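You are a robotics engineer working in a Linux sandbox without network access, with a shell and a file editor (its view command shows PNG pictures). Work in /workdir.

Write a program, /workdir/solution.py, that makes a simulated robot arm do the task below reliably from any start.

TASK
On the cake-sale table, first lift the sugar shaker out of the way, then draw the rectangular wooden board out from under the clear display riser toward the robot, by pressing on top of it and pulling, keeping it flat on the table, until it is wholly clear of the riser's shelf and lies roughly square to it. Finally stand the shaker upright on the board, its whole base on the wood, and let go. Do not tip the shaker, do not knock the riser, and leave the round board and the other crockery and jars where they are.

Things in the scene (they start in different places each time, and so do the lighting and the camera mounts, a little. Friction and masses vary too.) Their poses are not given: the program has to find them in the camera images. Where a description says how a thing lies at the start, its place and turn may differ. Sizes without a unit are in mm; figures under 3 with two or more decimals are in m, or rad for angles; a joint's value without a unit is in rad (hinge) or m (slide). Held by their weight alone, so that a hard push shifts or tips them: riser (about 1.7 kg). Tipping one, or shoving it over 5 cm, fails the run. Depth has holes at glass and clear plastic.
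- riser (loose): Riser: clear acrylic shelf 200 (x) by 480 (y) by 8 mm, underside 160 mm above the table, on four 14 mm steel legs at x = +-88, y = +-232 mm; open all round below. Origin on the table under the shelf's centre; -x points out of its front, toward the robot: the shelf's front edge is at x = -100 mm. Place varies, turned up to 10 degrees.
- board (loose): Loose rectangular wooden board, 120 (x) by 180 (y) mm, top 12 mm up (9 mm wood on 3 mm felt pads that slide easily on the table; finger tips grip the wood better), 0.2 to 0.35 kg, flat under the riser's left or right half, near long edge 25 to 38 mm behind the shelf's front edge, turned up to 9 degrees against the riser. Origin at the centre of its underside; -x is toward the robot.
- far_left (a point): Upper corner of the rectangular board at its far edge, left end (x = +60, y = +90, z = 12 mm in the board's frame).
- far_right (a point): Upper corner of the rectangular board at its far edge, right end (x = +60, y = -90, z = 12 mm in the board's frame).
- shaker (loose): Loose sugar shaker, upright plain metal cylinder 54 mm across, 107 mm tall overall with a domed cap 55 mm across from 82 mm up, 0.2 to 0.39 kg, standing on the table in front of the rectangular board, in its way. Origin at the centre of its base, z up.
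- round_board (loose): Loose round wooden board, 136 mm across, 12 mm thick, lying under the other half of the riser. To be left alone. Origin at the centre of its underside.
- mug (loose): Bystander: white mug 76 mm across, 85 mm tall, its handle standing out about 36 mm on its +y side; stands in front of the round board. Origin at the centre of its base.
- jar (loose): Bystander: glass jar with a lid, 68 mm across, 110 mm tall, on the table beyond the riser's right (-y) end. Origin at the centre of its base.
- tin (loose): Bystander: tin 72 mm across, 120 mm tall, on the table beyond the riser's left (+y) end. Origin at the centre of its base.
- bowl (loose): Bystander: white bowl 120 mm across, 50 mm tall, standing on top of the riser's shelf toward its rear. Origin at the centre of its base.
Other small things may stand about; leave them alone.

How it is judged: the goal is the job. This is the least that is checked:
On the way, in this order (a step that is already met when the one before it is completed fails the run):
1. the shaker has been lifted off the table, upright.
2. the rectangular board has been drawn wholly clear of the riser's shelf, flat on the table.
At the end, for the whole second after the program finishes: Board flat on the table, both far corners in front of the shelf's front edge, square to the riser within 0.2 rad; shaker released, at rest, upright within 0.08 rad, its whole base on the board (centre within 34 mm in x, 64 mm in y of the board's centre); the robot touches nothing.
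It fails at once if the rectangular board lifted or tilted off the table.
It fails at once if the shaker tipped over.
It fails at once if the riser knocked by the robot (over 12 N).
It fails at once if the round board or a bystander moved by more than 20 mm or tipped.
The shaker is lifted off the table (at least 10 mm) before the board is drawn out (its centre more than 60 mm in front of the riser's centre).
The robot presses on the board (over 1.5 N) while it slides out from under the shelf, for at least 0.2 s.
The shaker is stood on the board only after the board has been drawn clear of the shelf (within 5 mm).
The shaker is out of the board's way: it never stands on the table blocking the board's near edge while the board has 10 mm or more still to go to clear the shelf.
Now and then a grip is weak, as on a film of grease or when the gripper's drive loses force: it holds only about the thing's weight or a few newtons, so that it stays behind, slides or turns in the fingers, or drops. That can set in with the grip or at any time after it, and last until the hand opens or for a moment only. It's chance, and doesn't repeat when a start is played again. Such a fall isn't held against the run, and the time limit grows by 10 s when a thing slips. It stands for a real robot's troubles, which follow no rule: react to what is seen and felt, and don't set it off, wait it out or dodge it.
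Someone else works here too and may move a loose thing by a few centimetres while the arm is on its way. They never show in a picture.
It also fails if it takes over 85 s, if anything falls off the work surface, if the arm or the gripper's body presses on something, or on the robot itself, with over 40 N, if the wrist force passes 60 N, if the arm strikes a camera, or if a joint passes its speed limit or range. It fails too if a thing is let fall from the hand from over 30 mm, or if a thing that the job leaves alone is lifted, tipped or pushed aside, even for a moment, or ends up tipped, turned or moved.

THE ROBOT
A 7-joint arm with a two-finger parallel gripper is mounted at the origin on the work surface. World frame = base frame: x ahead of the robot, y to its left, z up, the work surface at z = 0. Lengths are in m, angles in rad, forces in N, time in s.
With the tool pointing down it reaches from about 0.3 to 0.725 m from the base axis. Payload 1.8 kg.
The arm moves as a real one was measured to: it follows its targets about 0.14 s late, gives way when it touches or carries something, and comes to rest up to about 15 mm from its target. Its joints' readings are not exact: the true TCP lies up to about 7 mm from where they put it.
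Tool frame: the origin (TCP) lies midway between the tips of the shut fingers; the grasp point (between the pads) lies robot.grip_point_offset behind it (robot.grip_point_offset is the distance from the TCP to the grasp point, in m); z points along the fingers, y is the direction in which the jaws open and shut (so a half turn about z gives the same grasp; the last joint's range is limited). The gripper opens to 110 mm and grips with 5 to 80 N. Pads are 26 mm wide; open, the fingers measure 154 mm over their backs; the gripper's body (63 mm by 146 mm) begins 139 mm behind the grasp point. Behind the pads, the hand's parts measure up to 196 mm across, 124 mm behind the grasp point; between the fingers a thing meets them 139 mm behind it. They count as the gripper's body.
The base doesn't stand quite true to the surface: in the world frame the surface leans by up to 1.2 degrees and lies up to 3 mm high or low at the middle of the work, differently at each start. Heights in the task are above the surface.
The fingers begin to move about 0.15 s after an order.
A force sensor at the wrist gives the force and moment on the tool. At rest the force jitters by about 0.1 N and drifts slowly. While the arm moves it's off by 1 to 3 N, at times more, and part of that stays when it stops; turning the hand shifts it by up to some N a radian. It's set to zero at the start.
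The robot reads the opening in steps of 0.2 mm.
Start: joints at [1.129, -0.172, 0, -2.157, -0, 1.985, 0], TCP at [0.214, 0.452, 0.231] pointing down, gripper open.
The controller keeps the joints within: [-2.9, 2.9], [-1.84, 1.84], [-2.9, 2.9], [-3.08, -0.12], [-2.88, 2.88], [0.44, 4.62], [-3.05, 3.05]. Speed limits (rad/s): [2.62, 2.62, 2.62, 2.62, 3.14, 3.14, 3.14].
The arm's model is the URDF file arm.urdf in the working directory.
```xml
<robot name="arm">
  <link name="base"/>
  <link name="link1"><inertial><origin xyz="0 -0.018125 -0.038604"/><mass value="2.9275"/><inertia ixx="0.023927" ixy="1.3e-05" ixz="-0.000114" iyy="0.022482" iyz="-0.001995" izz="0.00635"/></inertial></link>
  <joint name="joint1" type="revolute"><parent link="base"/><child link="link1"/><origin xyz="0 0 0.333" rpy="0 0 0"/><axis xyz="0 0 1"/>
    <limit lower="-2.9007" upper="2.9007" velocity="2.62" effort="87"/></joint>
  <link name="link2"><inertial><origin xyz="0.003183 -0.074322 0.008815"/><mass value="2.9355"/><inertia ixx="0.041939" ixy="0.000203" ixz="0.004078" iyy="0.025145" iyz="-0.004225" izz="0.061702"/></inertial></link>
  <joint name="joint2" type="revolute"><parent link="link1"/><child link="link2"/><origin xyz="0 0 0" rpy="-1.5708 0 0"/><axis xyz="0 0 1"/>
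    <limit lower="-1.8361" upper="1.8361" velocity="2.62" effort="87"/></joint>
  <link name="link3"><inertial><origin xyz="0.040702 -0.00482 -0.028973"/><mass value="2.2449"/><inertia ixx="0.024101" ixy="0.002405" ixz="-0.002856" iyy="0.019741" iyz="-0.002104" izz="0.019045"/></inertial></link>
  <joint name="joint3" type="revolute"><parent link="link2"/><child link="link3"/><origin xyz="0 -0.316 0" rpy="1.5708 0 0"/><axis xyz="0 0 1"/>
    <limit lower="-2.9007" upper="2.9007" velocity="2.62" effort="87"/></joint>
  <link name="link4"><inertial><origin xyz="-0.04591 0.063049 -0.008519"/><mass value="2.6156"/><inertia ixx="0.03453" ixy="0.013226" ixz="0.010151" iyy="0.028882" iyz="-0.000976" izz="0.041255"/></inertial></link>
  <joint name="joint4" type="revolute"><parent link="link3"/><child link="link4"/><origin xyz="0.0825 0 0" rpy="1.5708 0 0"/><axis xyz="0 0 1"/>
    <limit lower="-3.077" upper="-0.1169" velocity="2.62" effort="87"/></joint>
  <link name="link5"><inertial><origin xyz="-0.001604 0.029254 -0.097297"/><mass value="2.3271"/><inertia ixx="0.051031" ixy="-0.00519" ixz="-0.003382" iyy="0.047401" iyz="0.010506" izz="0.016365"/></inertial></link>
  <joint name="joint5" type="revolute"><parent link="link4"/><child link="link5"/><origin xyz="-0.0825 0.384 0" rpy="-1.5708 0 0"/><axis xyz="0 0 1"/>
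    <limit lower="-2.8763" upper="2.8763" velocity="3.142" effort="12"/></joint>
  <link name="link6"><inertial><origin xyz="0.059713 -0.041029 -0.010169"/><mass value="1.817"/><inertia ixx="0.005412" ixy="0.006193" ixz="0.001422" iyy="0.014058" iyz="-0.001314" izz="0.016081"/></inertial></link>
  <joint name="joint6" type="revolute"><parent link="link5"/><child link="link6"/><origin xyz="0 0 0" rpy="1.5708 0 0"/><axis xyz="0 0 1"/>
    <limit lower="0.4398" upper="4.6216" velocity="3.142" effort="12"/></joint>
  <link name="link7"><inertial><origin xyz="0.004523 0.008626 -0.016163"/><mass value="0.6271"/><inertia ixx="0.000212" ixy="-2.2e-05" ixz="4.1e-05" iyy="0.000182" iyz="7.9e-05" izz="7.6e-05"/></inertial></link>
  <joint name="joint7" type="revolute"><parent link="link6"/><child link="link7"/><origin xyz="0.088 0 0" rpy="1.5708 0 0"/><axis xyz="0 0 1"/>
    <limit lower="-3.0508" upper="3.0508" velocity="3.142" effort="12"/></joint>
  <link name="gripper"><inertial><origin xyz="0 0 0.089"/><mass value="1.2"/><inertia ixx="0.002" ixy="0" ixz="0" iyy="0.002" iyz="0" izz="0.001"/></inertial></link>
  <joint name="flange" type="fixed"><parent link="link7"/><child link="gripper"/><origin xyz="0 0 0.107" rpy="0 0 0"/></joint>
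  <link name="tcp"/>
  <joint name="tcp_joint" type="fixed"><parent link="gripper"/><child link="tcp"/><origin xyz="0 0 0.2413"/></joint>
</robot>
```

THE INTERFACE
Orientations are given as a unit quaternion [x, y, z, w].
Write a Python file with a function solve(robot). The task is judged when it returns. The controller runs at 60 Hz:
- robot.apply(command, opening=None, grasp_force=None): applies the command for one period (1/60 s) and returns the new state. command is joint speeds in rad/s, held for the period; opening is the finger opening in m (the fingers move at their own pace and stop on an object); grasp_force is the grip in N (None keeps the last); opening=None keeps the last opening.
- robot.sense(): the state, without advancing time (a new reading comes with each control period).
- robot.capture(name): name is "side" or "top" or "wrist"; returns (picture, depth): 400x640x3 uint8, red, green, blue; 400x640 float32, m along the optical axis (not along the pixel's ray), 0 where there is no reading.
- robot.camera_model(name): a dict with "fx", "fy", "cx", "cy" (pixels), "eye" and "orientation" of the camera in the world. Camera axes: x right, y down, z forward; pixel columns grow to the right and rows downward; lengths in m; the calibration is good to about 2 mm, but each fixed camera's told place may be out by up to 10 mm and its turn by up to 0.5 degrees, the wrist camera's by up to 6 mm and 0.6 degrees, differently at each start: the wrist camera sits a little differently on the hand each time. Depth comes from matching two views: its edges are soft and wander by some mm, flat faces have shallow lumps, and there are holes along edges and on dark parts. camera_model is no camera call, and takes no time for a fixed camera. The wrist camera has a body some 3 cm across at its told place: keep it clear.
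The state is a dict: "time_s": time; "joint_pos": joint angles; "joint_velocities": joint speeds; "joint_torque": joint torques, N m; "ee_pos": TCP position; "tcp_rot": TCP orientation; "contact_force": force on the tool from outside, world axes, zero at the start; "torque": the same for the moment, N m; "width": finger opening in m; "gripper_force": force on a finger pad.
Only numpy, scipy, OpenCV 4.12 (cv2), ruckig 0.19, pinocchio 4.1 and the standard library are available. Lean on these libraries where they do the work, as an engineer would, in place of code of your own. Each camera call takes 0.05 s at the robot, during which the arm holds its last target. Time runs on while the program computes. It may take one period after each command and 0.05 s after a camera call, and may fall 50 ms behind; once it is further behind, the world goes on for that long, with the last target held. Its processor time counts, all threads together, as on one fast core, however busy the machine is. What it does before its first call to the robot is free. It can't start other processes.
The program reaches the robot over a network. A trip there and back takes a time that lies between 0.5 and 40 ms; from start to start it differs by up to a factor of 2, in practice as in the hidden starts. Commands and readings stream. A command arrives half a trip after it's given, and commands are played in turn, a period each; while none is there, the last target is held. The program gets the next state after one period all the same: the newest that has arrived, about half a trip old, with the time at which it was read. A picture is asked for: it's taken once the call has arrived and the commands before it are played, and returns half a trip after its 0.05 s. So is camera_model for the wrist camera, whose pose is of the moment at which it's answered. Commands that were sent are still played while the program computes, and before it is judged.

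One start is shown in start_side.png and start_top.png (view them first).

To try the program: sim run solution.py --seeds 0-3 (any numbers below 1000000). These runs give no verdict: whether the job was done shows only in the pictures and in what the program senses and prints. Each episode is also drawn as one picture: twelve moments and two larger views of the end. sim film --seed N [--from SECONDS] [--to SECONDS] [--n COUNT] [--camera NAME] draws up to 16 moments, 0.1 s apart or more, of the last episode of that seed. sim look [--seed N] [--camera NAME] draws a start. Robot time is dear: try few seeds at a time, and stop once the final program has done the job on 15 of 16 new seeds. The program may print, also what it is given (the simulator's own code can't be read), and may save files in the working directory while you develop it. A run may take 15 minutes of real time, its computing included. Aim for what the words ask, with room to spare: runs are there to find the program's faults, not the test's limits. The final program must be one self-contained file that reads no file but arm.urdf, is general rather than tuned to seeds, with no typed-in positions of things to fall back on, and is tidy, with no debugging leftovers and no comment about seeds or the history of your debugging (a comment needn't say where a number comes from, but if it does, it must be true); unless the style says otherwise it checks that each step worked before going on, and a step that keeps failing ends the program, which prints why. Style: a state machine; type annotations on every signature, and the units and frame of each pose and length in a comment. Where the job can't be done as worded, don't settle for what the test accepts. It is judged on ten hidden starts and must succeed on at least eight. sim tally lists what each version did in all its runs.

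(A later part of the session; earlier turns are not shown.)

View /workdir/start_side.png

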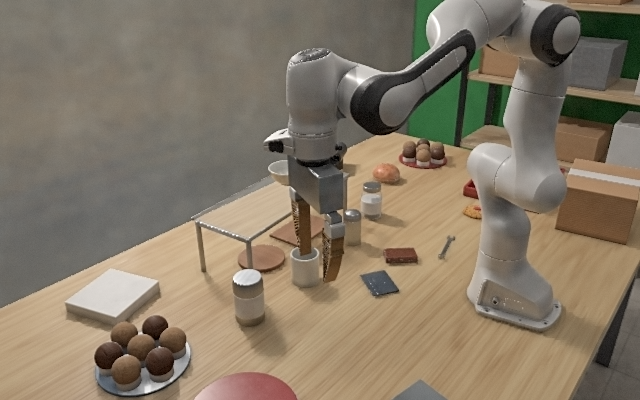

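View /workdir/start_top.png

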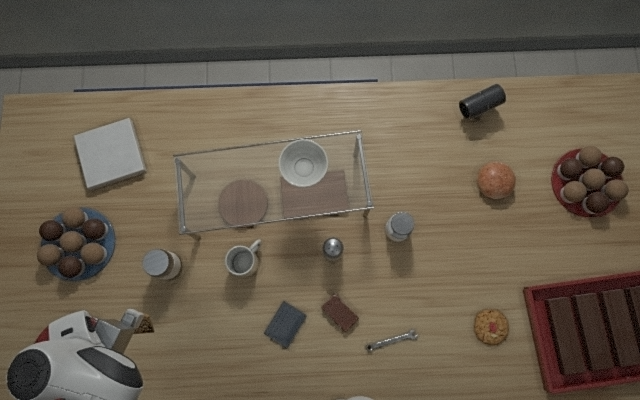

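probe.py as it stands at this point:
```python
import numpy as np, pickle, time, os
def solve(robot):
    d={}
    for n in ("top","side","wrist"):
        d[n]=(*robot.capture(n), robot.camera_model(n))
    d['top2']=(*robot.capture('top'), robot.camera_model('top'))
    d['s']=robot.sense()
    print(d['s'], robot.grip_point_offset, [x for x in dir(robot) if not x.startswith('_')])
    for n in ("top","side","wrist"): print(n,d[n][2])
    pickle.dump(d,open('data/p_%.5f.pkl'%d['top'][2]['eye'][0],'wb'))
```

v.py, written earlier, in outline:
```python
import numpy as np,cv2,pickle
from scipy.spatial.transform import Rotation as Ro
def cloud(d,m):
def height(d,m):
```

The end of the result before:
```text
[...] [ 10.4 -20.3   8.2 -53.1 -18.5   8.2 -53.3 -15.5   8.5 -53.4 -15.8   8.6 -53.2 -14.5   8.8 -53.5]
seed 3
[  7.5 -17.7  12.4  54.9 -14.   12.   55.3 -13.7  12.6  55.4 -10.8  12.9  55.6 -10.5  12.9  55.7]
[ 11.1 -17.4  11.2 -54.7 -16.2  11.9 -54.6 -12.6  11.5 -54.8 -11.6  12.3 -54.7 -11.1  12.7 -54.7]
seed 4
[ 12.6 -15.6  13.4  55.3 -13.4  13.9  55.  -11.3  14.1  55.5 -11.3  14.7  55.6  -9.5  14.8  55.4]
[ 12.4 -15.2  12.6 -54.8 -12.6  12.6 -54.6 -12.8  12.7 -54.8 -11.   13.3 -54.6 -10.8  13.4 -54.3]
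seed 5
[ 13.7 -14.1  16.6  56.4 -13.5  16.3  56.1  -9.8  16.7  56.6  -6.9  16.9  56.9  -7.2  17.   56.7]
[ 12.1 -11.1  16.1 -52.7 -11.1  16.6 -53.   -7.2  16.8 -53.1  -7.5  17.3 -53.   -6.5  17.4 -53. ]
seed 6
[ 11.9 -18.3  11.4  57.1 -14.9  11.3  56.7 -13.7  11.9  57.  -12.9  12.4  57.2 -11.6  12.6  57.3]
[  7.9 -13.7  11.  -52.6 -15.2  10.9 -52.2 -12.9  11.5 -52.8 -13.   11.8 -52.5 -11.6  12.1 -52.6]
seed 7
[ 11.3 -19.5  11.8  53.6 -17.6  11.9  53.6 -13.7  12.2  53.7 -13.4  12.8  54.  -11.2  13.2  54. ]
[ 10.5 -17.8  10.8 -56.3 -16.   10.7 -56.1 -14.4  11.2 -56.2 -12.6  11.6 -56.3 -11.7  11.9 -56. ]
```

```bash
cd /workdir; cat > probe.py <<'E'
import numpy as np, pickle, pinocchio as pin
from scipy.spatial.transform import Rotation as Ro
M=pin.buildModelFromUrdf('arm.urdf');Dt=M.createData();F=M.getFrameId('tcp')
def fk(q):
    pin.framesForwardKinematics(M,Dt,q);return Dt.oMf[F].copy()
def ik(q,p,R,n=3):
    for _ in range(n):
        T=fk(q);J=pin.computeFrameJacobian(M,Dt,q,F,pin.LOCAL_WORLD_ALIGNED)
        e=np.r_[p-T.translation,pin.log3(R@T.rotation.T)]
        Ji=J.T@np.linalg.inv(J@J.T+1e-5*np.eye(6));z=np.zeros(7);z[2]=-.02*q[2]
        q=q+Ji@e+z-Ji@J@z
    return q
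def rot(yaw,t): return Ro.from_euler('ZYX',[yaw,-t,np.pi]).as_matrix()
def solve(robot):
    s=robot.sense();q=s['joint_pos'].copy();log=[];pics=[]
    def tick(qn,o=None,f=None):
        nonlocal q,s
        s=robot.apply((qn-q)*60,o,f);q=qn;log.append((q,fk(q).translation,s))
    def go(p,R,T,w=1.0,stop=None):
        A=fk(q);r=pin.log3(R@A.rotation.T);n=int(T*60)
        for i in range(1,n+1):
            u=i/n
            if not stop:u=u**3*(10-15*u+6*u*u)
            tick(ik(q,A.translation+(np.array(p)-A.translation)*u,pin.exp3(r*u)@A.rotation))
            if stop and stop():break
        for i in range(int(w*60)):tick(q)
    def cap(): pics.append((*robot.capture('wrist'),robot.camera_model('wrist'),robot.sense()))
    y=-.18
    go([.22,.45,.30],fk(q).rotation,.6,0)
    go([.40,.08,.33],rot(y,0),2);cap()
    go([.475,.005,.15],rot(y,0),1.5);cap()
    go([.39,-.11,.15],rot(y,0),1.2)
    tick(q,.07,40)
    go([.39,-.11,.04],rot(y,0),1.2);cap()
    f0=s['contact_force'][2]
    go([.39,-.11,-.04],rot(y,0),4,1,lambda:s['contact_force'][2]-f0>12)
    go([.39,-.11,.06],rot(y,0),1,.3)
    go([.47,-.11,.06],rot(y,.3),1.5);cap()
    pickle.dump((log,pics),open('data/m.pkl','wb'))
E
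sim run probe.py --seeds 0; cat > v3.py <<'E'
from v import *
np.set_printoptions(precision=1,suppress=True,linewidth=190)
log,pics=pickle.load(open('data/m.pkl','rb'))
for q,p,s in log[::10]: print('%.2f'%s['time_s'],p*1e3,(s['ee_pos']-p)*1e3,(s['joint_pos']-q)*1e3,s['contact_force'],s['torque']*10,'%.1f'%(s['width']*1e3))
rows=[]
for im,d,m,s in pics:
    P,h=height(d,m); rows.append(np.hstack([im[...,::-1],col(h,d,-.02,.22),col(h,d,-.01,.025)]))
cv2.imwrite('pics/m.png',np.vstack(rows))
E
python3 v3.py
```

View /workdir/pics/m.png

```text
seed 0: ran (19.56 s)
  peaks (forces smoothed over 0.04 s; joint_speed as a share of its limit): {'wrist_N': 14.27, 'joint_speed': 0.26}
seed 0 drawn, picture: /workdir/pics/film_9_0.png
1 run
0.02 [214.2 452.  231. ] [ 0. -0. -0.] [ 0.1  0.  -0.1 -0.   0.   0.1 -0.1] [0.2 0.  0. ] [ 0.   0.1 -0. ] 110.5
0.18 [215.2 451.7 242.7] [ -0.9   0.3 -11.7] [  1.2   6.4   0.6 -23.6   0.1  30.1   1.9] [-0.1  0.2 -0.1] [-0.1  0.2  0.1] 110.5
0.35 [218.  450.7 276.1] [ -3.1   0.6 -37.1] [  4.4  18.8   1.4 -74.1   0.6  87.    7.3] [-0.2  2.  -0.8] [0.  0.4 0. ] 110.5
0.52 [219.9 450.  298.5] [ -2.3   2.2 -30.6] [  7.3  17.7  -1.9 -57.6   0.8  67.4  11.1] [ 0.2  0.6 -0.8] [ 0.3 -0.3  0. ] 110.5
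0.68 [220.1 449.7 300. ] [-0.2  4.3 -6.8] [ 9.   8.7 -5.6 -9.   0.7 21.1 11.1] [-1.5  0.5  1.7] [-0.  -0.1  0.1] 110.5
0.85 [222.9 444.1 300.5] [-2.6  9.5 -3.3] [16.  18.  -3.9  9.3  1.3 13.2  0.4] [-0.3 -0.2  0.1] [ 0.   0.4 -0.1] 110.5
1.02 [231.6 426.1 301.9] [-7.2 22.5 -5.3] [ 31.2  53.8   0.4  42.7   4.    9.  -30.3] [ 0.1  1.1 -0.4] [1.  0.7 0.1] 110.5
1.18 [247.4 393.7 304.6] [-10.4  39.1  -7.4] [ 48.8  97.8   5.2  80.9  10.4   7.5 -57.7] [-0.   0.8 -0.3] [1.8 0.4 0.1] 110.5
1.35 [269.5 348.2 308.3] [-13.2  51.6  -7.7] [ 68.5 122.8   8.3  99.5  20.    8.3 -77.3] [-1.2  2.9 -2.8] [1.7 0.2 0.1] 110.5
1.52 [296.  293.8 312.7] [-13.8  57.   -6. ] [ 87.9 120.9   8.9  94.5  24.1   9.7 -86.6] [ 1.2  2.7 -0.7] [ 1.2 -0.4  0. ] 110.5
1.68 [324.  236.2 317.3] [-13.3  55.8  -4.4] [101.4  96.    6.7  70.9  24.6  10.1 -86.3] [ 0.  -0.2 -0.6] [ 0.5 -0.9 -0.1] 110.5
1.85 [350.5 181.8 321.7] [-12.2  49.8  -3.8] [104.6  59.6   1.3  39.7  21.6   9.2 -79.4] [ 2.3 -1.2 -1. ] [-0.3 -1.3 -0.1] 110.5
2.02 [372.6 136.3 325.4] [-10.   40.7  -3.6] [ 96.7  27.4  -7.4  13.9  16.1   8.  -68.4] [ 1.3 -1.7  0.3] [-0.9 -1.2 -0.1] 110.5
2.18 [388.4 103.9 328.1] [-7.7 29.2 -5.5] [ 80.9   6.9 -17.8  -6.2  10.5  10.2 -54.3] [-0.  -1.2 -0.6] [-1.2 -2.1 -0.1] 110.5
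2.35 [397.1  85.9 329.5] [-6.8 16.  -6.8] [ 65.8  -7.9 -31.  -20.2   2.5  10.6 -37.5] [ 1.3 -1.8 -0.8] [-1.5 -1.3 -0.2] 110.5
2.52 [399.9  80.3 330. ] [-4.5  3.8 -5.9] [ 56.6 -14.7 -45.2 -22.9  -8.7  10.1 -21.7] [ 0.6 -2.3 -0.4] [-1.4 -1.3 -0.1] 110.5
2.68 [400.  80. 330.] [-3.1 -2.2 -4.5] [ 36.8 -15.9 -34.5 -22.1 -14.4   9.7 -14.8] [ 0.9 -1.4 -0.5] [-0.5 -0.9 -0.1] 110.5
2.85 [400.  80. 330.] [-3.1 -1.8 -4. ] [ 26.  -15.8 -20.9 -22.1 -14.5   9.7 -11.3] [ 0.8 -1.4 -0.1] [ 0.2 -0.8 -0.1] 110.5
3.02 [400.  80. 330.] [-3.2 -1.2 -4. ] [ 25.8 -15.9 -18.7 -22.1 -14.4   9.7  -9.4] [ 1.  -1.2  0.1] [ 0.3 -0.7  0. ] 110.5
3.18 [400.  80. 330.] [-3.2 -1.3 -3.9] [ 25.4 -15.9 -18.8 -22.1 -14.4   9.7  -9.5] [ 1.2 -1.2 -0.4] [ 0.2 -0.9 -0.1] 110.5
3.35 [400.  80. 330.] [-3.2 -1.4 -3.9] [ 25.3 -15.9 -18.8 -22.1 -14.4   9.7  -9.5] [ 1.3 -1.1  0.1] [ 0.1 -0.8 -0.1] 110.5
3.52 [400.  80. 330.] [-3.2 -1.4 -4. ] [ 25.2 -15.9 -18.7 -22.1 -14.5   9.7  -9.5] [ 1.  -1.1 -0.2] [ 0.3 -0.9 -0.1] 110.5
3.73 [400.1  79.9 329.7] [-3.3 -1.3 -3.7] [ 39.  -16.8 -29.4 -21.5 -19.6   8.6  -4.1] [ 1.2 -1.  -0.4] [ 0.5 -0.9 -0.1] 110.5
3.90 [402.7  77.3 323.6] [-5.7 -0.   2.2] [ 52.  -21.4 -33.4 -10.  -24.8  -8.3  10.4] [ 1.  -1.4 -0.4] [ 0.4 -0.7 -0.1] 110.5
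4.07 [410.1  69.9 305.7] [-9.3  4.6 16.6] [ 56.8 -28.8 -24.2  19.6 -23.7 -45.6  34.8] [ 0.5 -1.1  2.2] [ 0.8 -0.2 -0. ] 110.5
4.23 [422.4  57.6 276.3] [-10.8   9.6  29.4] [ 61.3 -40.8 -16.9  40.  -22.9 -74.   52.1] [ 0.6 -2.1  1.7] [ 0.7 -0.4 -0.1] 110.5
4.40 [437.5  42.5 240. ] [-11.9  12.1  34.2] [ 59.7 -55.8 -11.5  37.7 -24.  -86.2  58.3] [-0.6 -0.2  0.6] [ 0.7 -0.5 -0.1] 110.5
4.57 [452.6  27.4 203.7] [-12.1  12.   32.2] [ 55.  -65.4 -10.3  22.3 -26.4 -82.1  58.5] [ 2.1 -0.6 -1. ] [ 0.5 -0.8 -0.2] 110.5
4.73 [464.9  15.1 174.3] [-10.7   9.3  24.6] [ 51.  -59.8 -16.5   6.7 -28.  -64.2  52.4] [ 2.1 -2.2  0.7] [ 0.3 -1.2 -0.1] 110.5
4.90 [472.3   7.7 156.4] [-7.5  4.2 13.4] [ 49.6 -36.5 -29.4   0.  -27.6 -39.2  41.1] [ 1.9 -2.4 -0.3] [ 0.  -1.3 -0.1] 110.5
5.07 [474.9   5.1 150.3] [-3.8 -0.7  2.1] [ 45.1  -7.7 -36.8   0.1 -25.8 -15.3  30.2] [ 1.6 -2.3 -2. ] [-0.1 -1.5 -0.2] 110.5
5.23 [475.   5. 150.] [-2.5 -2.1 -3. ] [ 33.6   5.3 -28.6   0.2 -23.2  -5.   25.5] [ 1.1 -1.6 -0.2] [ 0.3 -1.3 -0.1] 110.5
5.40 [475.   5. 150.] [-2.4 -1.2 -2.9] [ 27.6   5.4 -20.8   0.2 -22.2  -4.5  25.4] [ 0.7 -0.7 -0.3] [ 0.5 -1.2 -0.1] 110.5
5.57 [475.   5. 150.] [-2.3 -0.8 -2.9] [ 27.2   5.4 -19.6   0.2 -22.   -4.4  25.4] [ 0.8 -1.4 -0. ] [ 0.4 -1.2 -0.1] 110.5
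5.73 [475.   5. 150.] [-2.3 -0.9 -2.9] [ 27.    5.3 -19.5   0.2 -22.   -4.4  25.4] [ 1.1 -1.4  0.4] [ 0.3 -1.3 -0.1] 110.5
5.90 [475.   5. 150.] [-2.3 -1.  -2.9] [ 26.8   5.3 -19.5   0.2 -22.   -4.3  25.4] [ 1.  -1.2 -0. ] [ 0.3 -1.3 -0.1] 110.5
6.07 [475.   5. 150.] [-2.3 -1.  -2.9] [ 26.8   5.3 -19.5   0.2 -22.   -4.3  25.3] [ 1.  -1.2  0.1] [ 0.4 -1.3 -0.1] 110.5
6.28 [474.7   4.7 150. ] [-2.1 -0.6 -2.9] [ 34.1   6.1 -25.9   1.  -23.3  -4.4  27.1] [ 0.6 -1.2 -0.3] [ 0.3 -1.1 -0.2] 110.5
6.45 [469.5  -2.4 150. ] [ 3.2  5.4 -2.8] [ 44.3  21.6 -23.3  17.7 -22.2  -5.5  39.1] [ 0.9 -0.4 -0.2] [ 1.1 -1.3 -0.1] 110.5
6.62 [455.4 -21.6 150. ] [15.9 16.1 -3.8] [ 55.7  62.  -10.6  57.5 -17.2  -7.3  58.7] [1.3 0.3 0.1] [ 1.6 -2.1 -0.1] 110.5
6.78 [434.7 -49.5 150. ] [25.9 24.  -6.7] [ 60.  100.    6.2  87.6  -6.9  -7.3  72.8] [ 1.1 -1.1 -0.7] [ 1.1 -2.  -0.1] 110.5
6.95 [413.4 -78.4 150. ] [28.1 24.1 -7.2] [ 61.4 106.6   7.7  88.5   5.3  -4.4  71. ] [ 0.7 -1.1  0.7] [ 0.  -1.7 -0.1] 110.5
7.12 [397.6 -99.7 150. ] [22.9 17.4 -5.7] [54.5 85.5 -3.9 68.2 12.3 -1.1 53.6] [ 0.2 -0.8  0.9] [-1.  -1.  -0.2] 110.5
7.28 [ 390.7 -109.1  150. ] [13.7  8.4 -4.3] [ 41.4  55.5 -18.9  42.    9.5   0.3  31.4] [ 0.7 -2.  -0.4] [-1.4 -0.5 -0.1] 110.5
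7.45 [ 390. -110.  150.] [ 6.8  2.3 -3.8] [ 32.4  35.5 -29.   24.7   3.4   0.2  16.8] [ 0.6 -1.3 -0.2] [-1.1 -0.6 -0.1] 110.5
7.62 [ 390. -110.  150.] [ 5.6  2.6 -4. ] [ 25.3  32.4 -20.4  21.1   3.5   0.2  14.9] [ 1.1 -0.9 -0.2] [-0.2 -1.1 -0.1] 110.5
7.78 [ 390. -110.  150.] [ 5.9  3.7 -4. ] [ 25.2  32.4 -16.7  21.    3.4   0.3  14.9] [ 1.5 -0.6 -0.6] [ 0.1 -1.1 -0.3] 110.5
7.95 [ 390. -110.  150.] [ 5.8  3.8 -4.1] [ 25.3  32.4 -16.4  20.9   3.5   0.2  14.9] [ 1.4 -0.8 -0.3] [-0.2 -1.3 -0.1] 110.5
8.12 [ 390. -110.  150.] [ 5.9  3.8 -4.1] [ 25.2  32.5 -16.4  20.9   3.5   0.3  14.9] [ 1.2 -0.8 -0.2] [-0.1 -1.3 -0.2] 110.5
8.28 [ 390. -110.  150.] [ 5.9  3.8 -4. ] [ 25.2  32.4 -16.4  20.9   3.4   0.3  15. ] [ 1.2 -0.9 -0.3] [-0.1 -1.2 -0.1] 110.5
8.45 [ 390. -110.  150.] [ 5.9  3.8 -4. ] [ 29.1  32.3 -20.1  21.    1.7   0.1  16.3] [ 1.4 -0.7  0. ] [-0.2 -1.2 -0.2] 110.5
8.62 [ 390.  -110.   146.1] [ 5.5  3.3 -0.3] [ 39.5  26.2 -30.2  26.3  -5.9 -11.5  22.4] [ 1.2 -1.8 -0.2] [-0.2 -1.3 -0.1] 96.3
8.78 [ 390.  -110.   131.2] [ 3.8  2.5 11.4] [ 38.9   2.6 -29.1  38.  -11.9 -46.5  26. ] [ 2.4 -1.   0.4] [-0.1 -1.3 -0.2] 70.9
8.95 [ 390.  -110.   106.4] [ 2.3  2.  24.6] [ 36.5 -38.5 -27.   36.6 -17.  -75.6  27.9] [-1.1 -2.2  0.3] [-0.1 -0.8 -0.2] 70.1
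9.12 [ 390.  -110.    78.1] [ 0.7  1.8 29.5] [ 34.5 -67.3 -25.7  23.8 -21.5 -84.6  29.6] [-0.  -2.   1.3] [ 0.2 -0.7 -0.2] 70.1
9.28 [ 390.  -110.    54.8] [-0.6  1.6 24. ] [ 32.8 -64.9 -24.7  10.1 -25.  -69.7  31.1] [ 1.3 -1.6 -0.4] [ 0.2 -0.8 -0.2] 70.1
9.45 [ 390.  -110.    42.4] [-1.7  1.6 12.2] [ 31.4 -36.3 -23.9   3.  -25.5 -40.8  31.2] [ 1.2 -1.   0.2] [ 0.3 -1.  -0.1] 70.1
9.62 [ 390. -110.   40.] [-1.9  1.5  1.6] [ 30.3  -4.8 -23.1   2.6 -24.7 -15.2  30.7] [ 2.1 -1.3 -0.3] [ 0.1 -1.3 -0.2] 70.1
9.78 [ 390. -110.   40.] [-2.   1.4 -0.8] [ 27.1   2.5 -20.    2.7 -23.9  -9.3  30.1] [ 1.1 -1.6  0. ] [-0.1 -1.6 -0.2] 70.1
9.95 [ 390. -110.   40.] [-1.8  1.3 -0.8] [ 26.5   2.5 -19.4   2.6 -23.8  -8.7  30.1] [ 1.1 -1.4  0.3] [ 0.1 -1.2 -0.2] 70.1
10.12 [ 390. -110.   40.] [-1.8  1.3 -0.8] [ 26.5   2.6 -19.3   2.7 -23.8  -8.6  30.1] [ 1.3 -1.6  0.3] [ 0.1 -1.2 -0.2] 70.1
10.28 [ 390. -110.   40.] [-1.8  1.4 -0.8] [ 26.5   2.6 -19.2   2.7 -23.8  -8.6  30.1] [ 1.3 -1.2  0.2] [ 0.  -1.2 -0.1] 70.1
10.45 [ 390. -110.   40.] [-1.8  1.4 -0.8] [ 26.5   2.5 -19.2   2.7 -23.9  -8.6  30. ] [ 1.  -1.4  0.1] [ 0.1 -1.2 -0.2] 70.1
10.62 [ 390. -110.   40.] [-1.8  1.4 -0.8] [ 26.5   2.5 -19.2   2.7 -23.9  -8.6  30.1] [ 0.9 -1.4  0.3] [ 0.  -1.2 -0.3] 70.1
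10.83 [ 390.  -110.    36.7] [-1.4  1.3  2.6] [ 28.7  -6.4 -21.5   4.5 -24.5 -18.2  30.5] [ 0.7 -1.5  0.2] [ 0.1 -1.1 -0.2] 70.1
11.00 [ 390.  -110.    33.3] [-0.4  1.1  5.9] [ 28.6 -14.3 -21.4   6.  -24.4 -25.   30.4] [ 1.3 -1.2 -0.3] [ 0.1 -1.1 -0. ] 70.1
11.17 [ 390. -110.   30.] [0.1 1.  6.9] [ 28.1 -17.1 -20.9   6.4 -24.3 -26.7  30.3] [ 0.1 -0.9 -0.3] [ 0.1 -1.  -0.1] 70.1
11.33 [ 390.  -110.    26.7] [-0.   1.   6.6] [ 27.6 -16.3 -20.5   6.1 -24.2 -26.1  30.4] [ 0.3 -1.3 -0.3] [ 0. -1. -0.] 70.1
11.50 [ 390.  -110.    23.3] [-0.1  1.   6.2] [ 27.3 -15.2 -20.2   6.2 -24.1 -25.6  30.4] [ 0.8 -1.1 -1.2] [ 0.3 -1.1 -0.1] 70.1
11.67 [ 390. -110.   20.] [0.  1.  6.1] [ 27.1 -14.9 -20.1   6.4 -24.  -25.8  30.4] [ 0.8 -1.6  0.3] [ 0.3 -1.2 -0.1] 70.1
11.83 [ 390.  -110.    16.7] [0.1 1.  6.2] [ 27.  -15.1 -19.9   6.5 -24.  -26.   30.4] [ 0.8 -1.4 -0.3] [ 0.1 -1.1 -0.3] 70.1
12.00 [ 390.  -110.    13.3] [0.2 1.  6.2] [ 26.8 -15.4 -19.7   6.4 -24.  -26.   30.4] [ 1.3 -1.6 -0.4] [ 0.  -1.1 -0.1] 70.1
12.17 [ 390. -110.   10.] [0.2 1.  6.3] [ 26.7 -15.6 -19.7   6.4 -24.  -26.2  30.5] [ 1.  -1.3 -0.5] [ 0.1 -1.1 -0.2] 70.1
12.33 [ 390.  -110.     6.7] [0.3 1.  6.3] [ 26.7 -15.7 -19.6   6.3 -24.  -26.3  30.5] [ 1.1 -0.5  0.6] [ 0.3 -1.1 -0.1] 70.1
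12.50 [ 390.  -110.     3.3] [0.3 1.  6.2] [ 26.6 -15.7 -19.6   6.3 -24.  -26.3  30.6] [ 1.3 -0.6  0.1] [ 0.2 -1.3 -0.1] 70.1
12.67 [ 390. -110.   -0.] [0.4 1.  6.3] [ 26.6 -15.9 -19.6   6.3 -24.  -26.4  30.5] [ 0.5 -1.4 -0.2] [ 0.2 -1.  -0.2] 70.1
12.83 [ 390.  -110.    -3.3] [0.7 1.  6.7] [ 26.6 -16.9 -19.6   6.4 -23.6 -27.2  30.1] [-0.7 -0.8  6.7] [3.1 4.6 0.5] 70.1
13.00 [ 390.  -110.    -6.7] [ 0.8  0.9 10. ] [ 26.3 -27.  -19.7   6.7 -22.4 -37.3  27.1] [-0.8 -0.9  6.6] [3.8 5.8 0.6] 70.1
13.17 [ 390. -110.  -10.] [ 0.8  0.9 13.1] [ 26.3 -37.4 -19.7   6.  -22.4 -45.7  26.2] [-1.6 -0.5  8.8] [4.5 7.9 0.8] 70.1
13.33 [ 390.  -110.   -13.3] [ 0.9  0.9 16.2] [ 26.2 -47.8 -19.8   4.5 -21.8 -53.1  24.6] [-2.7 -0.6 11.3] [ 6.1 11.2  1. ] 70.1
13.50 [ 390.  -110.   -14.7] [ 1.   0.9 17.4] [ 26.1 -52.  -19.8   3.4 -21.3 -54.9  22.9] [-3.6 -0.3 13.6] [ 7.4 13.7  1.3] 70.1
13.67 [ 390.  -110.   -14.7] [ 1.   0.9 17.4] [ 26.1 -52.  -19.8   3.4 -21.1 -54.9  22.3] [-3.4 -0.3 13.6] [ 7.3 13.5  1.2] 70.1
13.83 [ 390.  -110.   -14.7] [ 1.   0.9 17.4] [ 26.  -52.  -19.7   3.4 -21.  -54.9  22.2] [-3.8 -0.4 13.6] [ 7.4 13.5  1.2] 70.1
14.00 [ 390.  -110.   -14.7] [ 1.   0.9 17.4] [ 26.1 -52.  -19.8   3.4 -21.  -54.9  22.2] [-3.4 -0.3 13.6] [ 7.3 13.4  1.3] 70.1
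14.17 [ 390.  -110.   -14.7] [ 1.   0.9 17.4] [ 26.  -52.  -19.8   3.4 -21.  -54.9  22.2] [-3.6 -0.2 13.7] [ 7.4 13.5  1.2] 70.1
14.33 [ 390.  -110.   -14.7] [ 1.   0.9 17.4] [ 26.  -52.  -19.8   3.4 -21.1 -54.9  22.2] [-3.5 -0.3 13.6] [ 7.3 13.5  1.3] 70.1
14.50 [ 390. -110.  -14.] [ 1.   0.9 16.7] [ 26.  -50.  -19.8   3.3 -21.1 -52.9  22.2] [-3.6 -0.2 13.6] [ 7.3 13.5  1.2] 70.1
14.67 [ 390.  -110.    -5.6] [1.  0.9 8.2] [ 26.1 -23.6 -19.8   2.9 -21.  -26.1  22.2] [-3.5 -0.5 13.8] [ 7.4 13.5  1.3] 70.1
14.83 [ 390.  -110.    13.4] [ 0.8  0.9 -9.9] [ 26.   30.5 -19.8  -0.8 -21.   31.3  22.2] [-0.9 -0.9  3.6] [2.3 3.5 0.2] 70.1
15.00 [ 390.  -110.    36.3] [ -0.5   1.1 -27.7] [ 25.9  81.4 -19.8  -4.4 -21.   78.2  22.2] [ 0.2 -1.5 -1.8] [ 0.3 -0.9 -0.1] 70.1
15.17 [ 390.  -110.    53.5] [  0.8   0.6 -27.6] [ 25.9  83.8 -19.8   1.1 -21.   70.2  22.2] [ 0.   0.1 -0.3] [ 0.1 -1.3 -0.1] 70.1
15.33 [ 390.  -110.    59.8] [  3.1  -0.1 -13.9] [ 25.9  47.6 -19.7   6.  -21.   36.4  22.2] [ 0.4 -0.7 -0.5] [ 0.  -1.4 -0.1] 70.1
15.50 [ 390. -110.   60.] [ 3.6 -0.1 -4.8] [ 25.9  21.1 -19.4   6.1 -21.   16.2  22.2] [ 1.  -1.5  0.8] [ 0.1 -0.9 -0.2] 70.1
15.67 [ 390. -110.   60.] [ 3.4 -0.1 -4.2] [ 25.8  19.2 -19.4   6.1 -21.   14.2  22.2] [ 1.3 -1.2 -0.5] [ 0.1 -1.  -0.1] 70.1
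15.83 [ 390.5 -110.    60. ] [ 2.9 -0.1 -4.2] [ 25.7  19.4 -19.4   6.7 -21.3  11.6  22.2] [ 1.3 -0.9 -0.2] [ 0.2 -1.  -0.1] 70.1
16.00 [ 394.6 -110.    60. ] [-1.3  0.  -4.2] [ 24.1  19.9 -19.6  12.  -23.7  -8.6  22.3] [ 1.3 -1.1 -0.1] [ 0.1 -1.  -0.2] 70.1
16.17 [ 404.2 -110.    60. ] [-6.3 -0.1 -3.1] [ 20.4  20.1 -18.8  24.  -26.8 -43.2  22.6] [ 0.7 -1.6 -0.1] [ 0.3 -0.3 -0.2] 70.1
16.33 [ 418.5 -110.    60. ] [-8.  -1.1 -1.4] [ 14.1  17.  -16.4  33.6 -29.7 -67.4  23.5] [ 1.5 -1.2  0.2] [ 0.4  0.4 -0.1] 70.1
16.50 [ 435. -110.   60.] [-9.8 -1.9 -0.4] [  5.9   8.  -12.1  33.3 -32.8 -80.5  25.5] [ 1.1 -1.   0.4] [ 0.6  1.5 -0.2] 70.1
16.67 [ 450.5 -110.    60. ] [-10.6  -2.6   1.2] [ -3.4  -6.4  -6.4  25.3 -35.3 -81.9  27.6] [ 0.7 -0.5  1. ] [ 1.   3.  -0.2] 70.1
16.83 [ 462.2 -110.    60. ] [-9.4 -3.5  3. ] [-11.2 -17.5  -1.3  15.3 -36.  -70.4  27.9] [ 1.1 -0.6  0.5] [ 1.1  4.1 -0.1] 70.1
17.00 [ 468.5 -110.    60. ] [-6.3 -3.4  3. ] [-11.6 -16.4   0.2   8.5 -33.7 -48.1  27.5] [ 0.8 -1.4  0.3] [ 1.3  5.  -0.1] 70.1
17.17 [ 470. -110.   60.] [-3.  -2.9  2. ] [ -9.1  -8.8   0.7   6.1 -30.1 -26.9  26.7] [ 0.7 -0.9  0.6] [ 1.3  5.4 -0.2] 70.1
17.33 [ 470. -110.   60.] [-1.8 -2.8  1.5] [ -8.2  -5.1   0.7   6.  -28.9 -20.   26.5] [ 0.8 -1.3 -0.1] [ 1.2  5.7 -0.2] 70.1
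17.50 [ 470. -110.   60.] [-1.7 -2.9  1.6] [ -8.2  -5.2   0.7   6.  -28.8 -19.5  26.5] [ 0.6 -1.6  0.1] [ 1.3  5.7 -0.2] 70.1
17.67 [ 470. -110.   60.] [-1.7 -2.9  1.6] [ -8.2  -5.1   0.8   6.  -28.9 -19.4  26.4] [ 0.7 -1.7  0.2] [ 1.2  5.8 -0.2] 70.1
17.83 [ 470. -110.   60.] [-1.6 -2.9  1.6] [ -8.3  -5.2   0.8   6.  -28.8 -19.4  26.4] [ 0.6 -1.4 -0.1] [ 1.1  5.7 -0.2] 70.1
18.00 [ 470. -110.   60.] [-1.7 -2.9  1.6] [ -8.2  -5.1   0.7   6.  -28.8 -19.4  26.4] [ 0.9 -1.4  0.2] [ 1.1  5.7 -0.2] 70.1
18.17 [ 470. -110.   60.] [-1.7 -2.9  1.6] [ -8.3  -5.1   0.7   6.  -28.8 -19.4  26.5] [ 0.8 -1.3  0.1] [ 1.3  5.6 -0.2] 70.1
[0. 0. 0.] 0.0017223972385096917
[0. 0. 0.] 0.0015227306115373174
[0. 0. 0.] 0.0010055472491948708
[0. 0. 0.] 0.0012032243185599125
```

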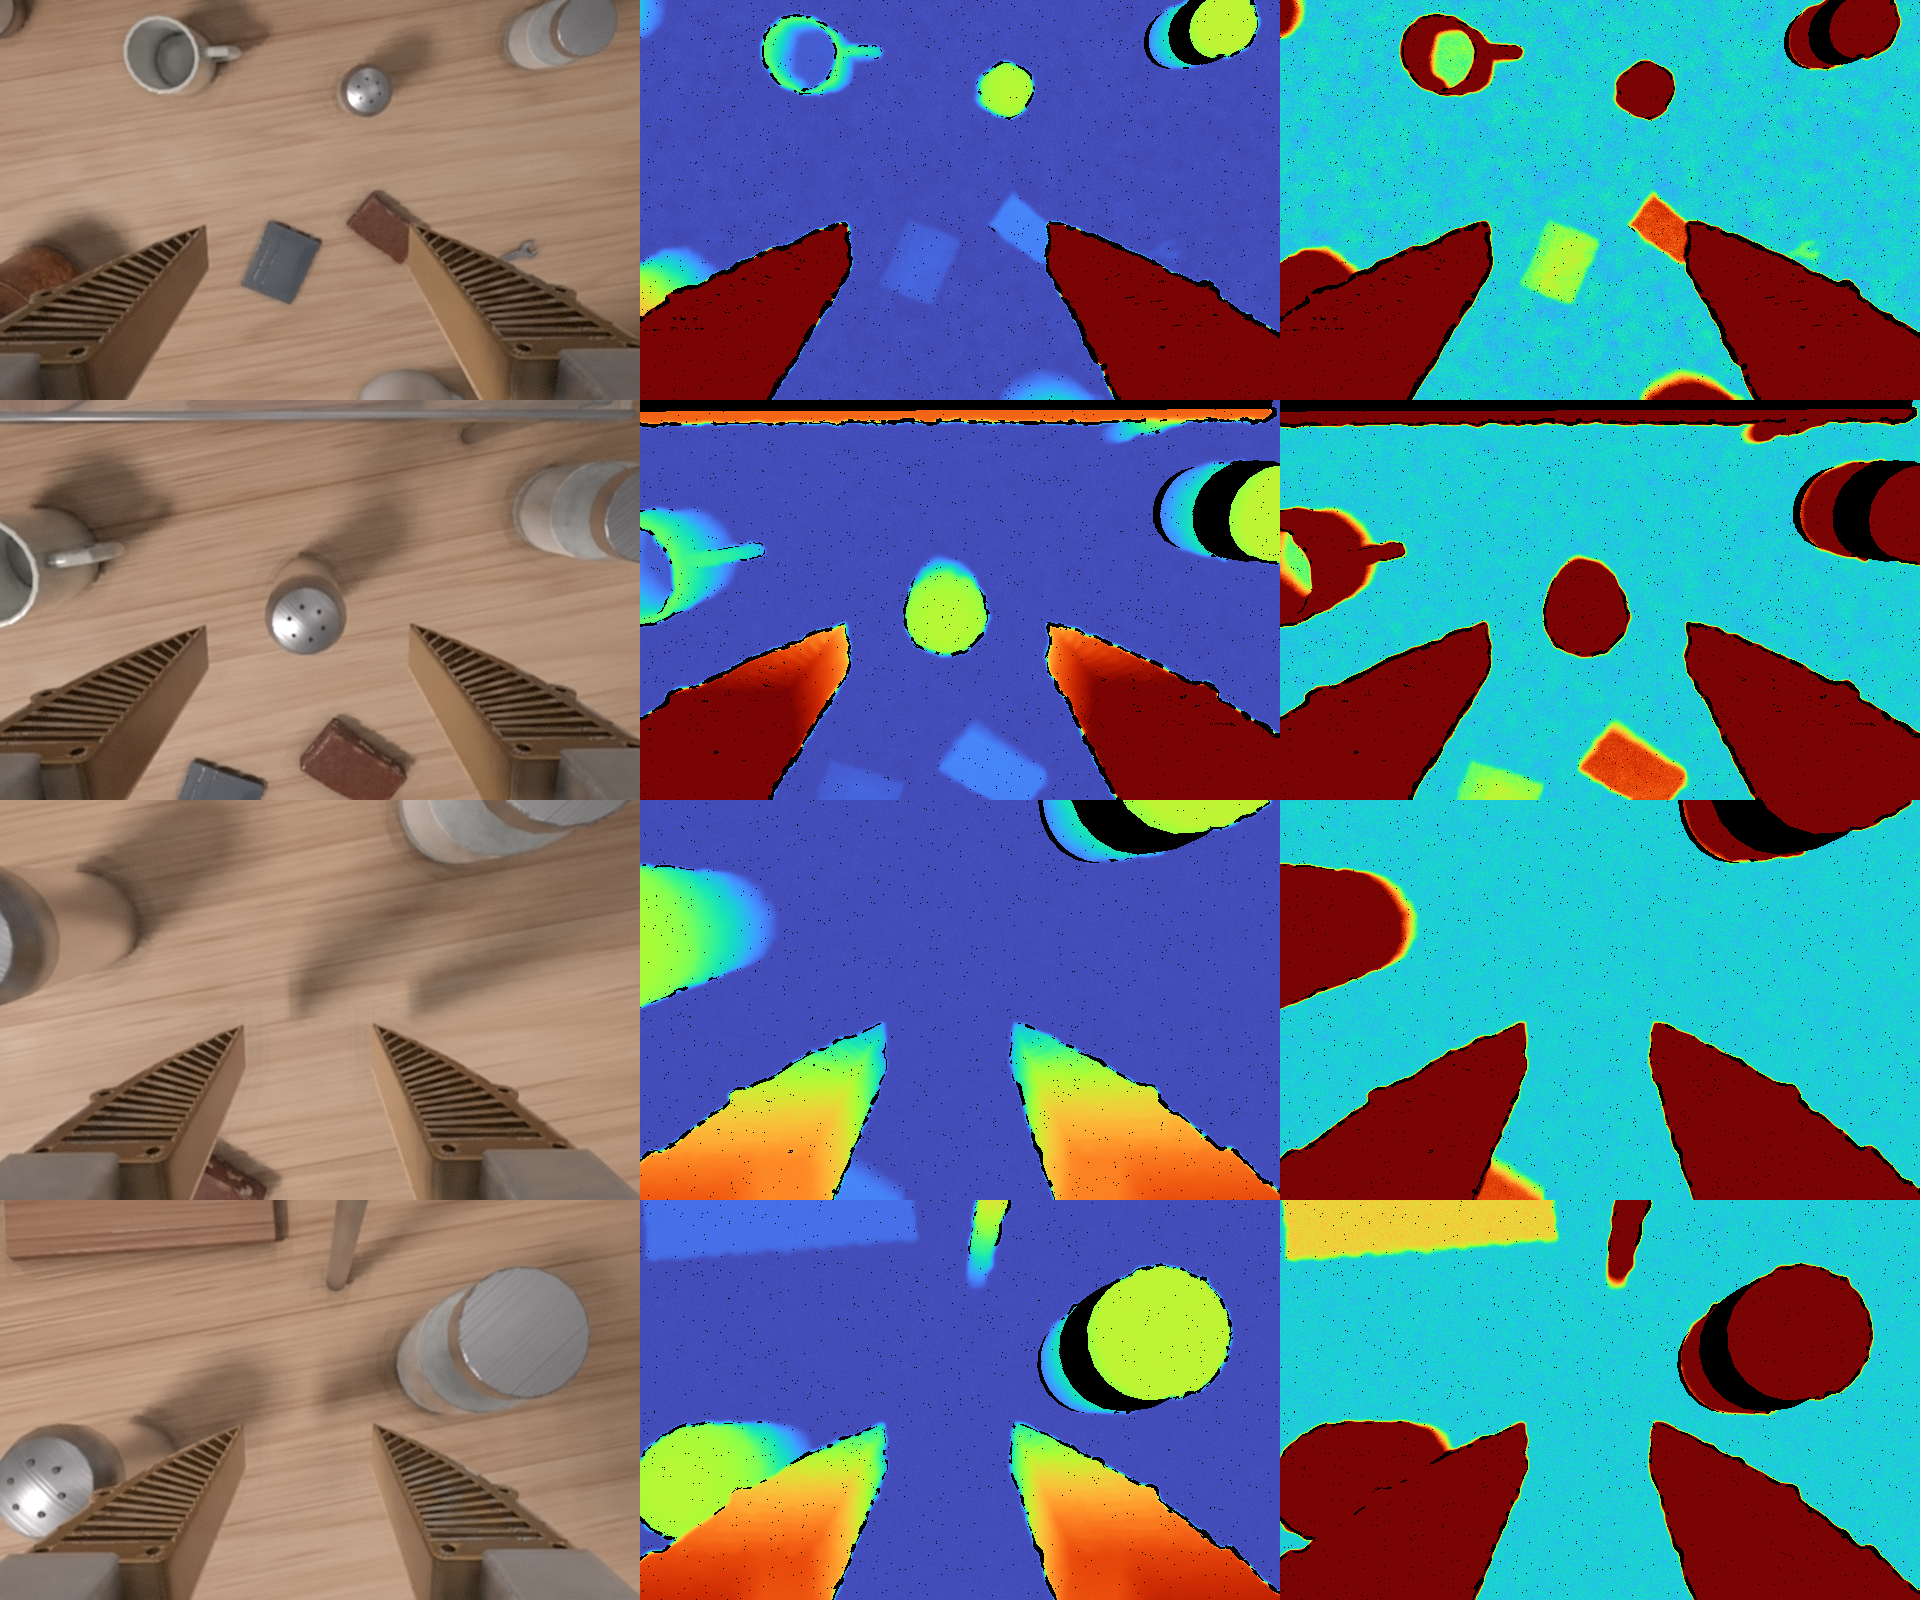

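```bash
cd /workdir; rm pics/look_*; for s in $(seq 8 37); do f=$(sim look --seed $s --camera top | awk '{print $2}'); mv $f pics/L$s.png; done; python3 -c "
import cv2,numpy as np
ims=[cv2.putText(cv2.imread(f'pics/L{i}.png')[70:400,130:510].copy(),str(i),(5,25),0,.9,(0,255,255),2) for i in range(8,38)]
cv2.imwrite('pics/m.png',np.vstack([np.hstack(ims[i:i+5]) for i in range(0,30,5)]))"
cat > v4.py <<'E'
from v import *
np.set_printoptions(precision=4,suppress=True,linewidth=190)
log,pics=pickle.load(open('data/m.pkl','rb'))
a=-.18;R=np.array([[np.cos(a),-np.sin(a)],[np.sin(a),np.cos(a)]])
for im,d,m,s in pics:
    P,h=height(d,m); L=(P[...,:2]-[.704,.06])@R
    k=(d>0)&(h>.15)&(h<.18)&(abs(L[...,0]+.1)<.03)
    if k.sum()>20: print('rim',np.percentile(L[k][:,0],[5,25,50,75,95]),np.percentile(h[k],[5,50,95]),np.polyfit(L[k][:,1],L[k][:,0],1),L[k][:,1].min())
    k=(d>0)&(h>.03)&(h<.12)&(abs(L[...,0]+.09)<.03)&(abs(L[...,1]+.232)<.025)
    if k.sum()>20: print('leg',np.percentile(L[k][:,0],[5,25,50,75,95]),np.median(L[k][:,1]))
    r=np.hypot(P[...,0]-.475,P[...,1]-.005)
    for t in (.08,.09,.1):
        k=(d>0)&(h>t)&(h<.12)&(r<.05)
        if k.sum()>20: print('sh',t,P[k].mean(0),cv2.minEnclosingCircle(P[k][:,:2].astype('f')),np.percentile(h[k],[50,90]))
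E
python3 v4.py
```

View /workdir/pics/m.png

```text
[0.0051 0.028  0.003 ] 0.0017223972385096917
sh 0.08 [0.4716 0.0105 0.1077] ((0.4715990424156189, 0.00825192965567112), 0.02799004130065441) [0.1039 0.1071]
sh 0.09 [0.4716 0.0103 0.1089] ((0.47115787863731384, 0.008842064067721367), 0.026243537664413452) [0.1042 0.1072]
sh 0.1 [0.4715 0.0089 0.1105] ((0.4708018898963928, 0.009375875815749168), 0.023983005434274673) [0.1051 0.1074]
[0.0072 0.0248 0.003 ] 0.0015227306115373174
rim [-0.1091 -0.1081 -0.1073 -0.1065 -0.1055] [0.1576 0.169  0.1704] [-0.0079 -0.1081] -0.25212595466698634
leg [-0.1003 -0.0989 -0.0978 -0.0958 -0.0913] -0.2254869047830853
sh 0.08 [0.4765 0.0039 0.1083] ((0.47084417939186096, 0.005701553542166948), 0.029293721541762352) [0.1037 0.1072]
sh 0.09 [0.4761 0.004  0.1094] ((0.4724070429801941, 0.005219247657805681), 0.027567176148295403) [0.104  0.1072]
sh 0.1 [0.4737 0.0042 0.1113] ((0.47218167781829834, 0.004632301162928343), 0.023675452917814255) [0.1049 0.1074]
[0.0072 0.0213 0.0046] 0.0010055472491948708
sh 0.08 [ 0.4673 -0.0198  0.1017] ((0.46890729665756226, -0.0016185217536985874), 0.02778499945998192) [0.095  0.1022]
sh 0.09 [ 0.4662 -0.0193  0.1047] ((0.46807509660720825, -0.007766578812152147), 0.025532742962241173) [0.097  0.1025]
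sh 0.1 [ 0.4646 -0.0176  0.1096] ((0.4656563401222229, -0.01385662704706192), 0.016827499493956566) [0.1021 0.1035]
[0.0078 0.0205 0.0034] 0.0012032243185599125
leg [-0.1007 -0.1001 -0.0993 -0.0975 -0.0869] -0.23281217040666288
sh 0.08 [ 0.4744 -0.0053  0.1094] ((0.46899282932281494, -0.004270885605365038), 0.04057145491242409) [0.1044 0.1074]
sh 0.09 [ 0.474  -0.0045  0.1105] ((0.46266844868659973, -0.006616700440645218), 0.03904113173484802) [0.1047 0.1075]
sh 0.1 [ 0.4724 -0.002   0.1123] ((0.46632036566734314, -0.010441365651786327), 0.034650955349206924) [0.1054 0.1076]
```

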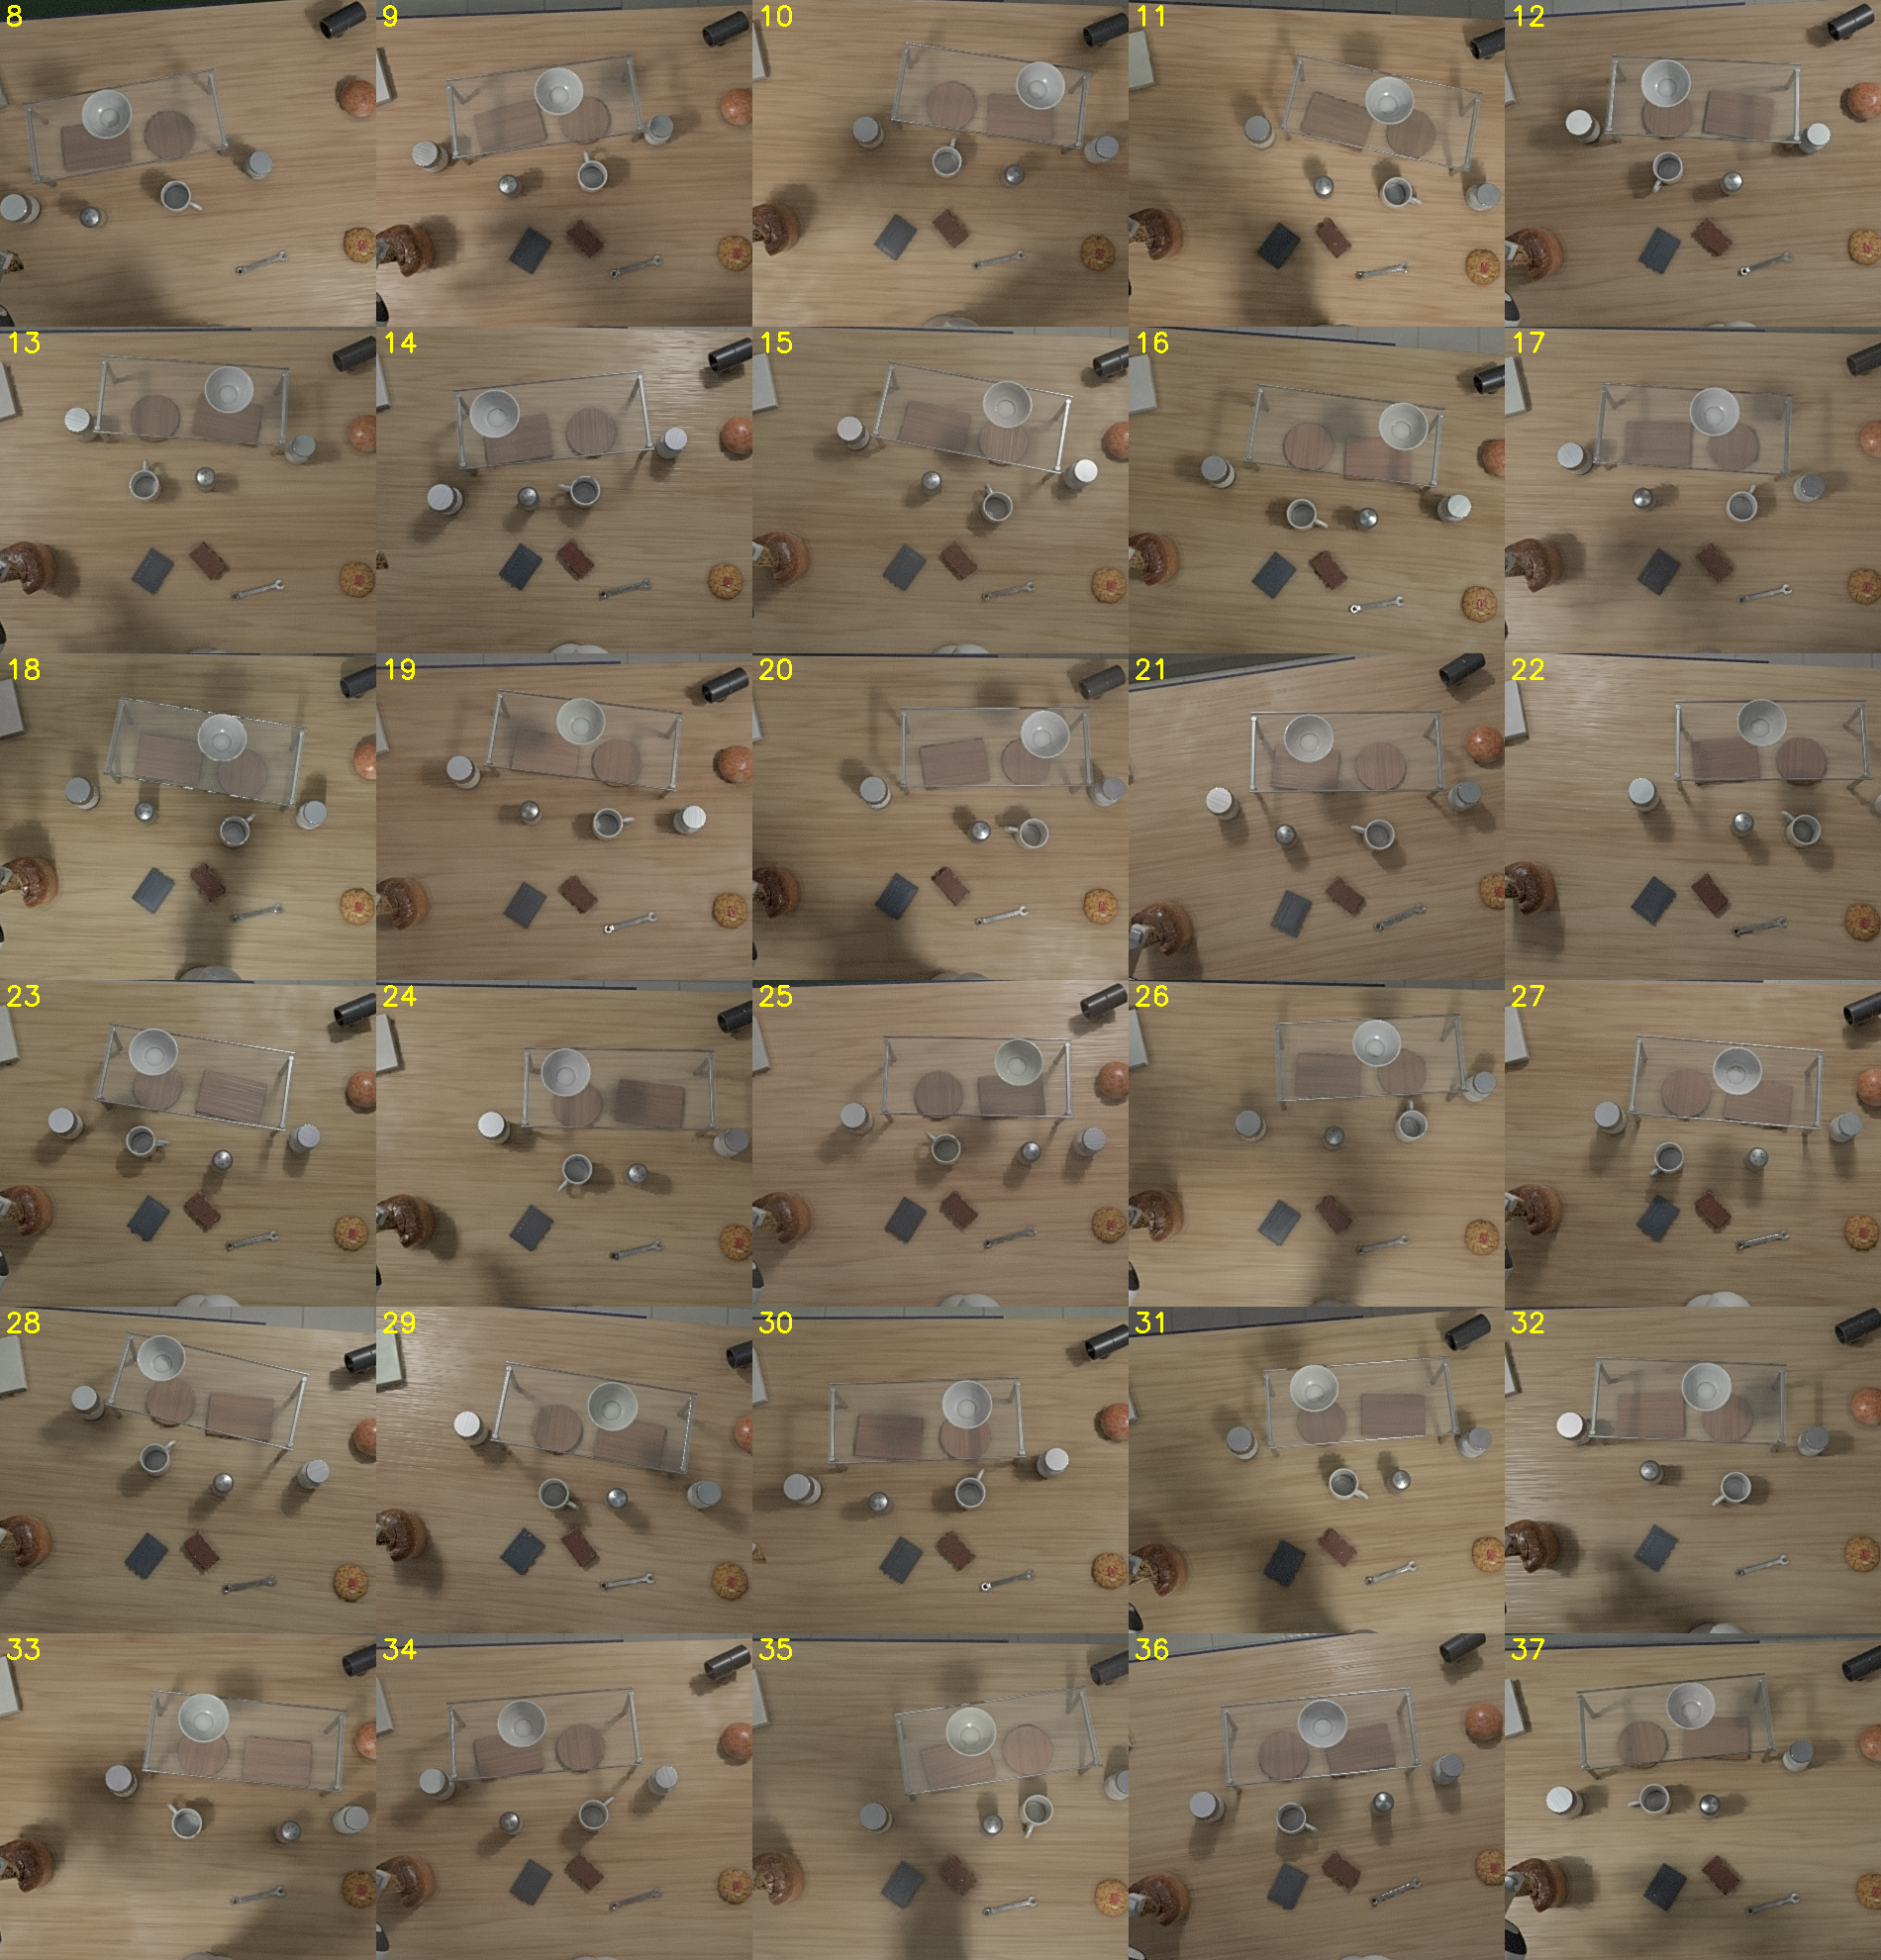

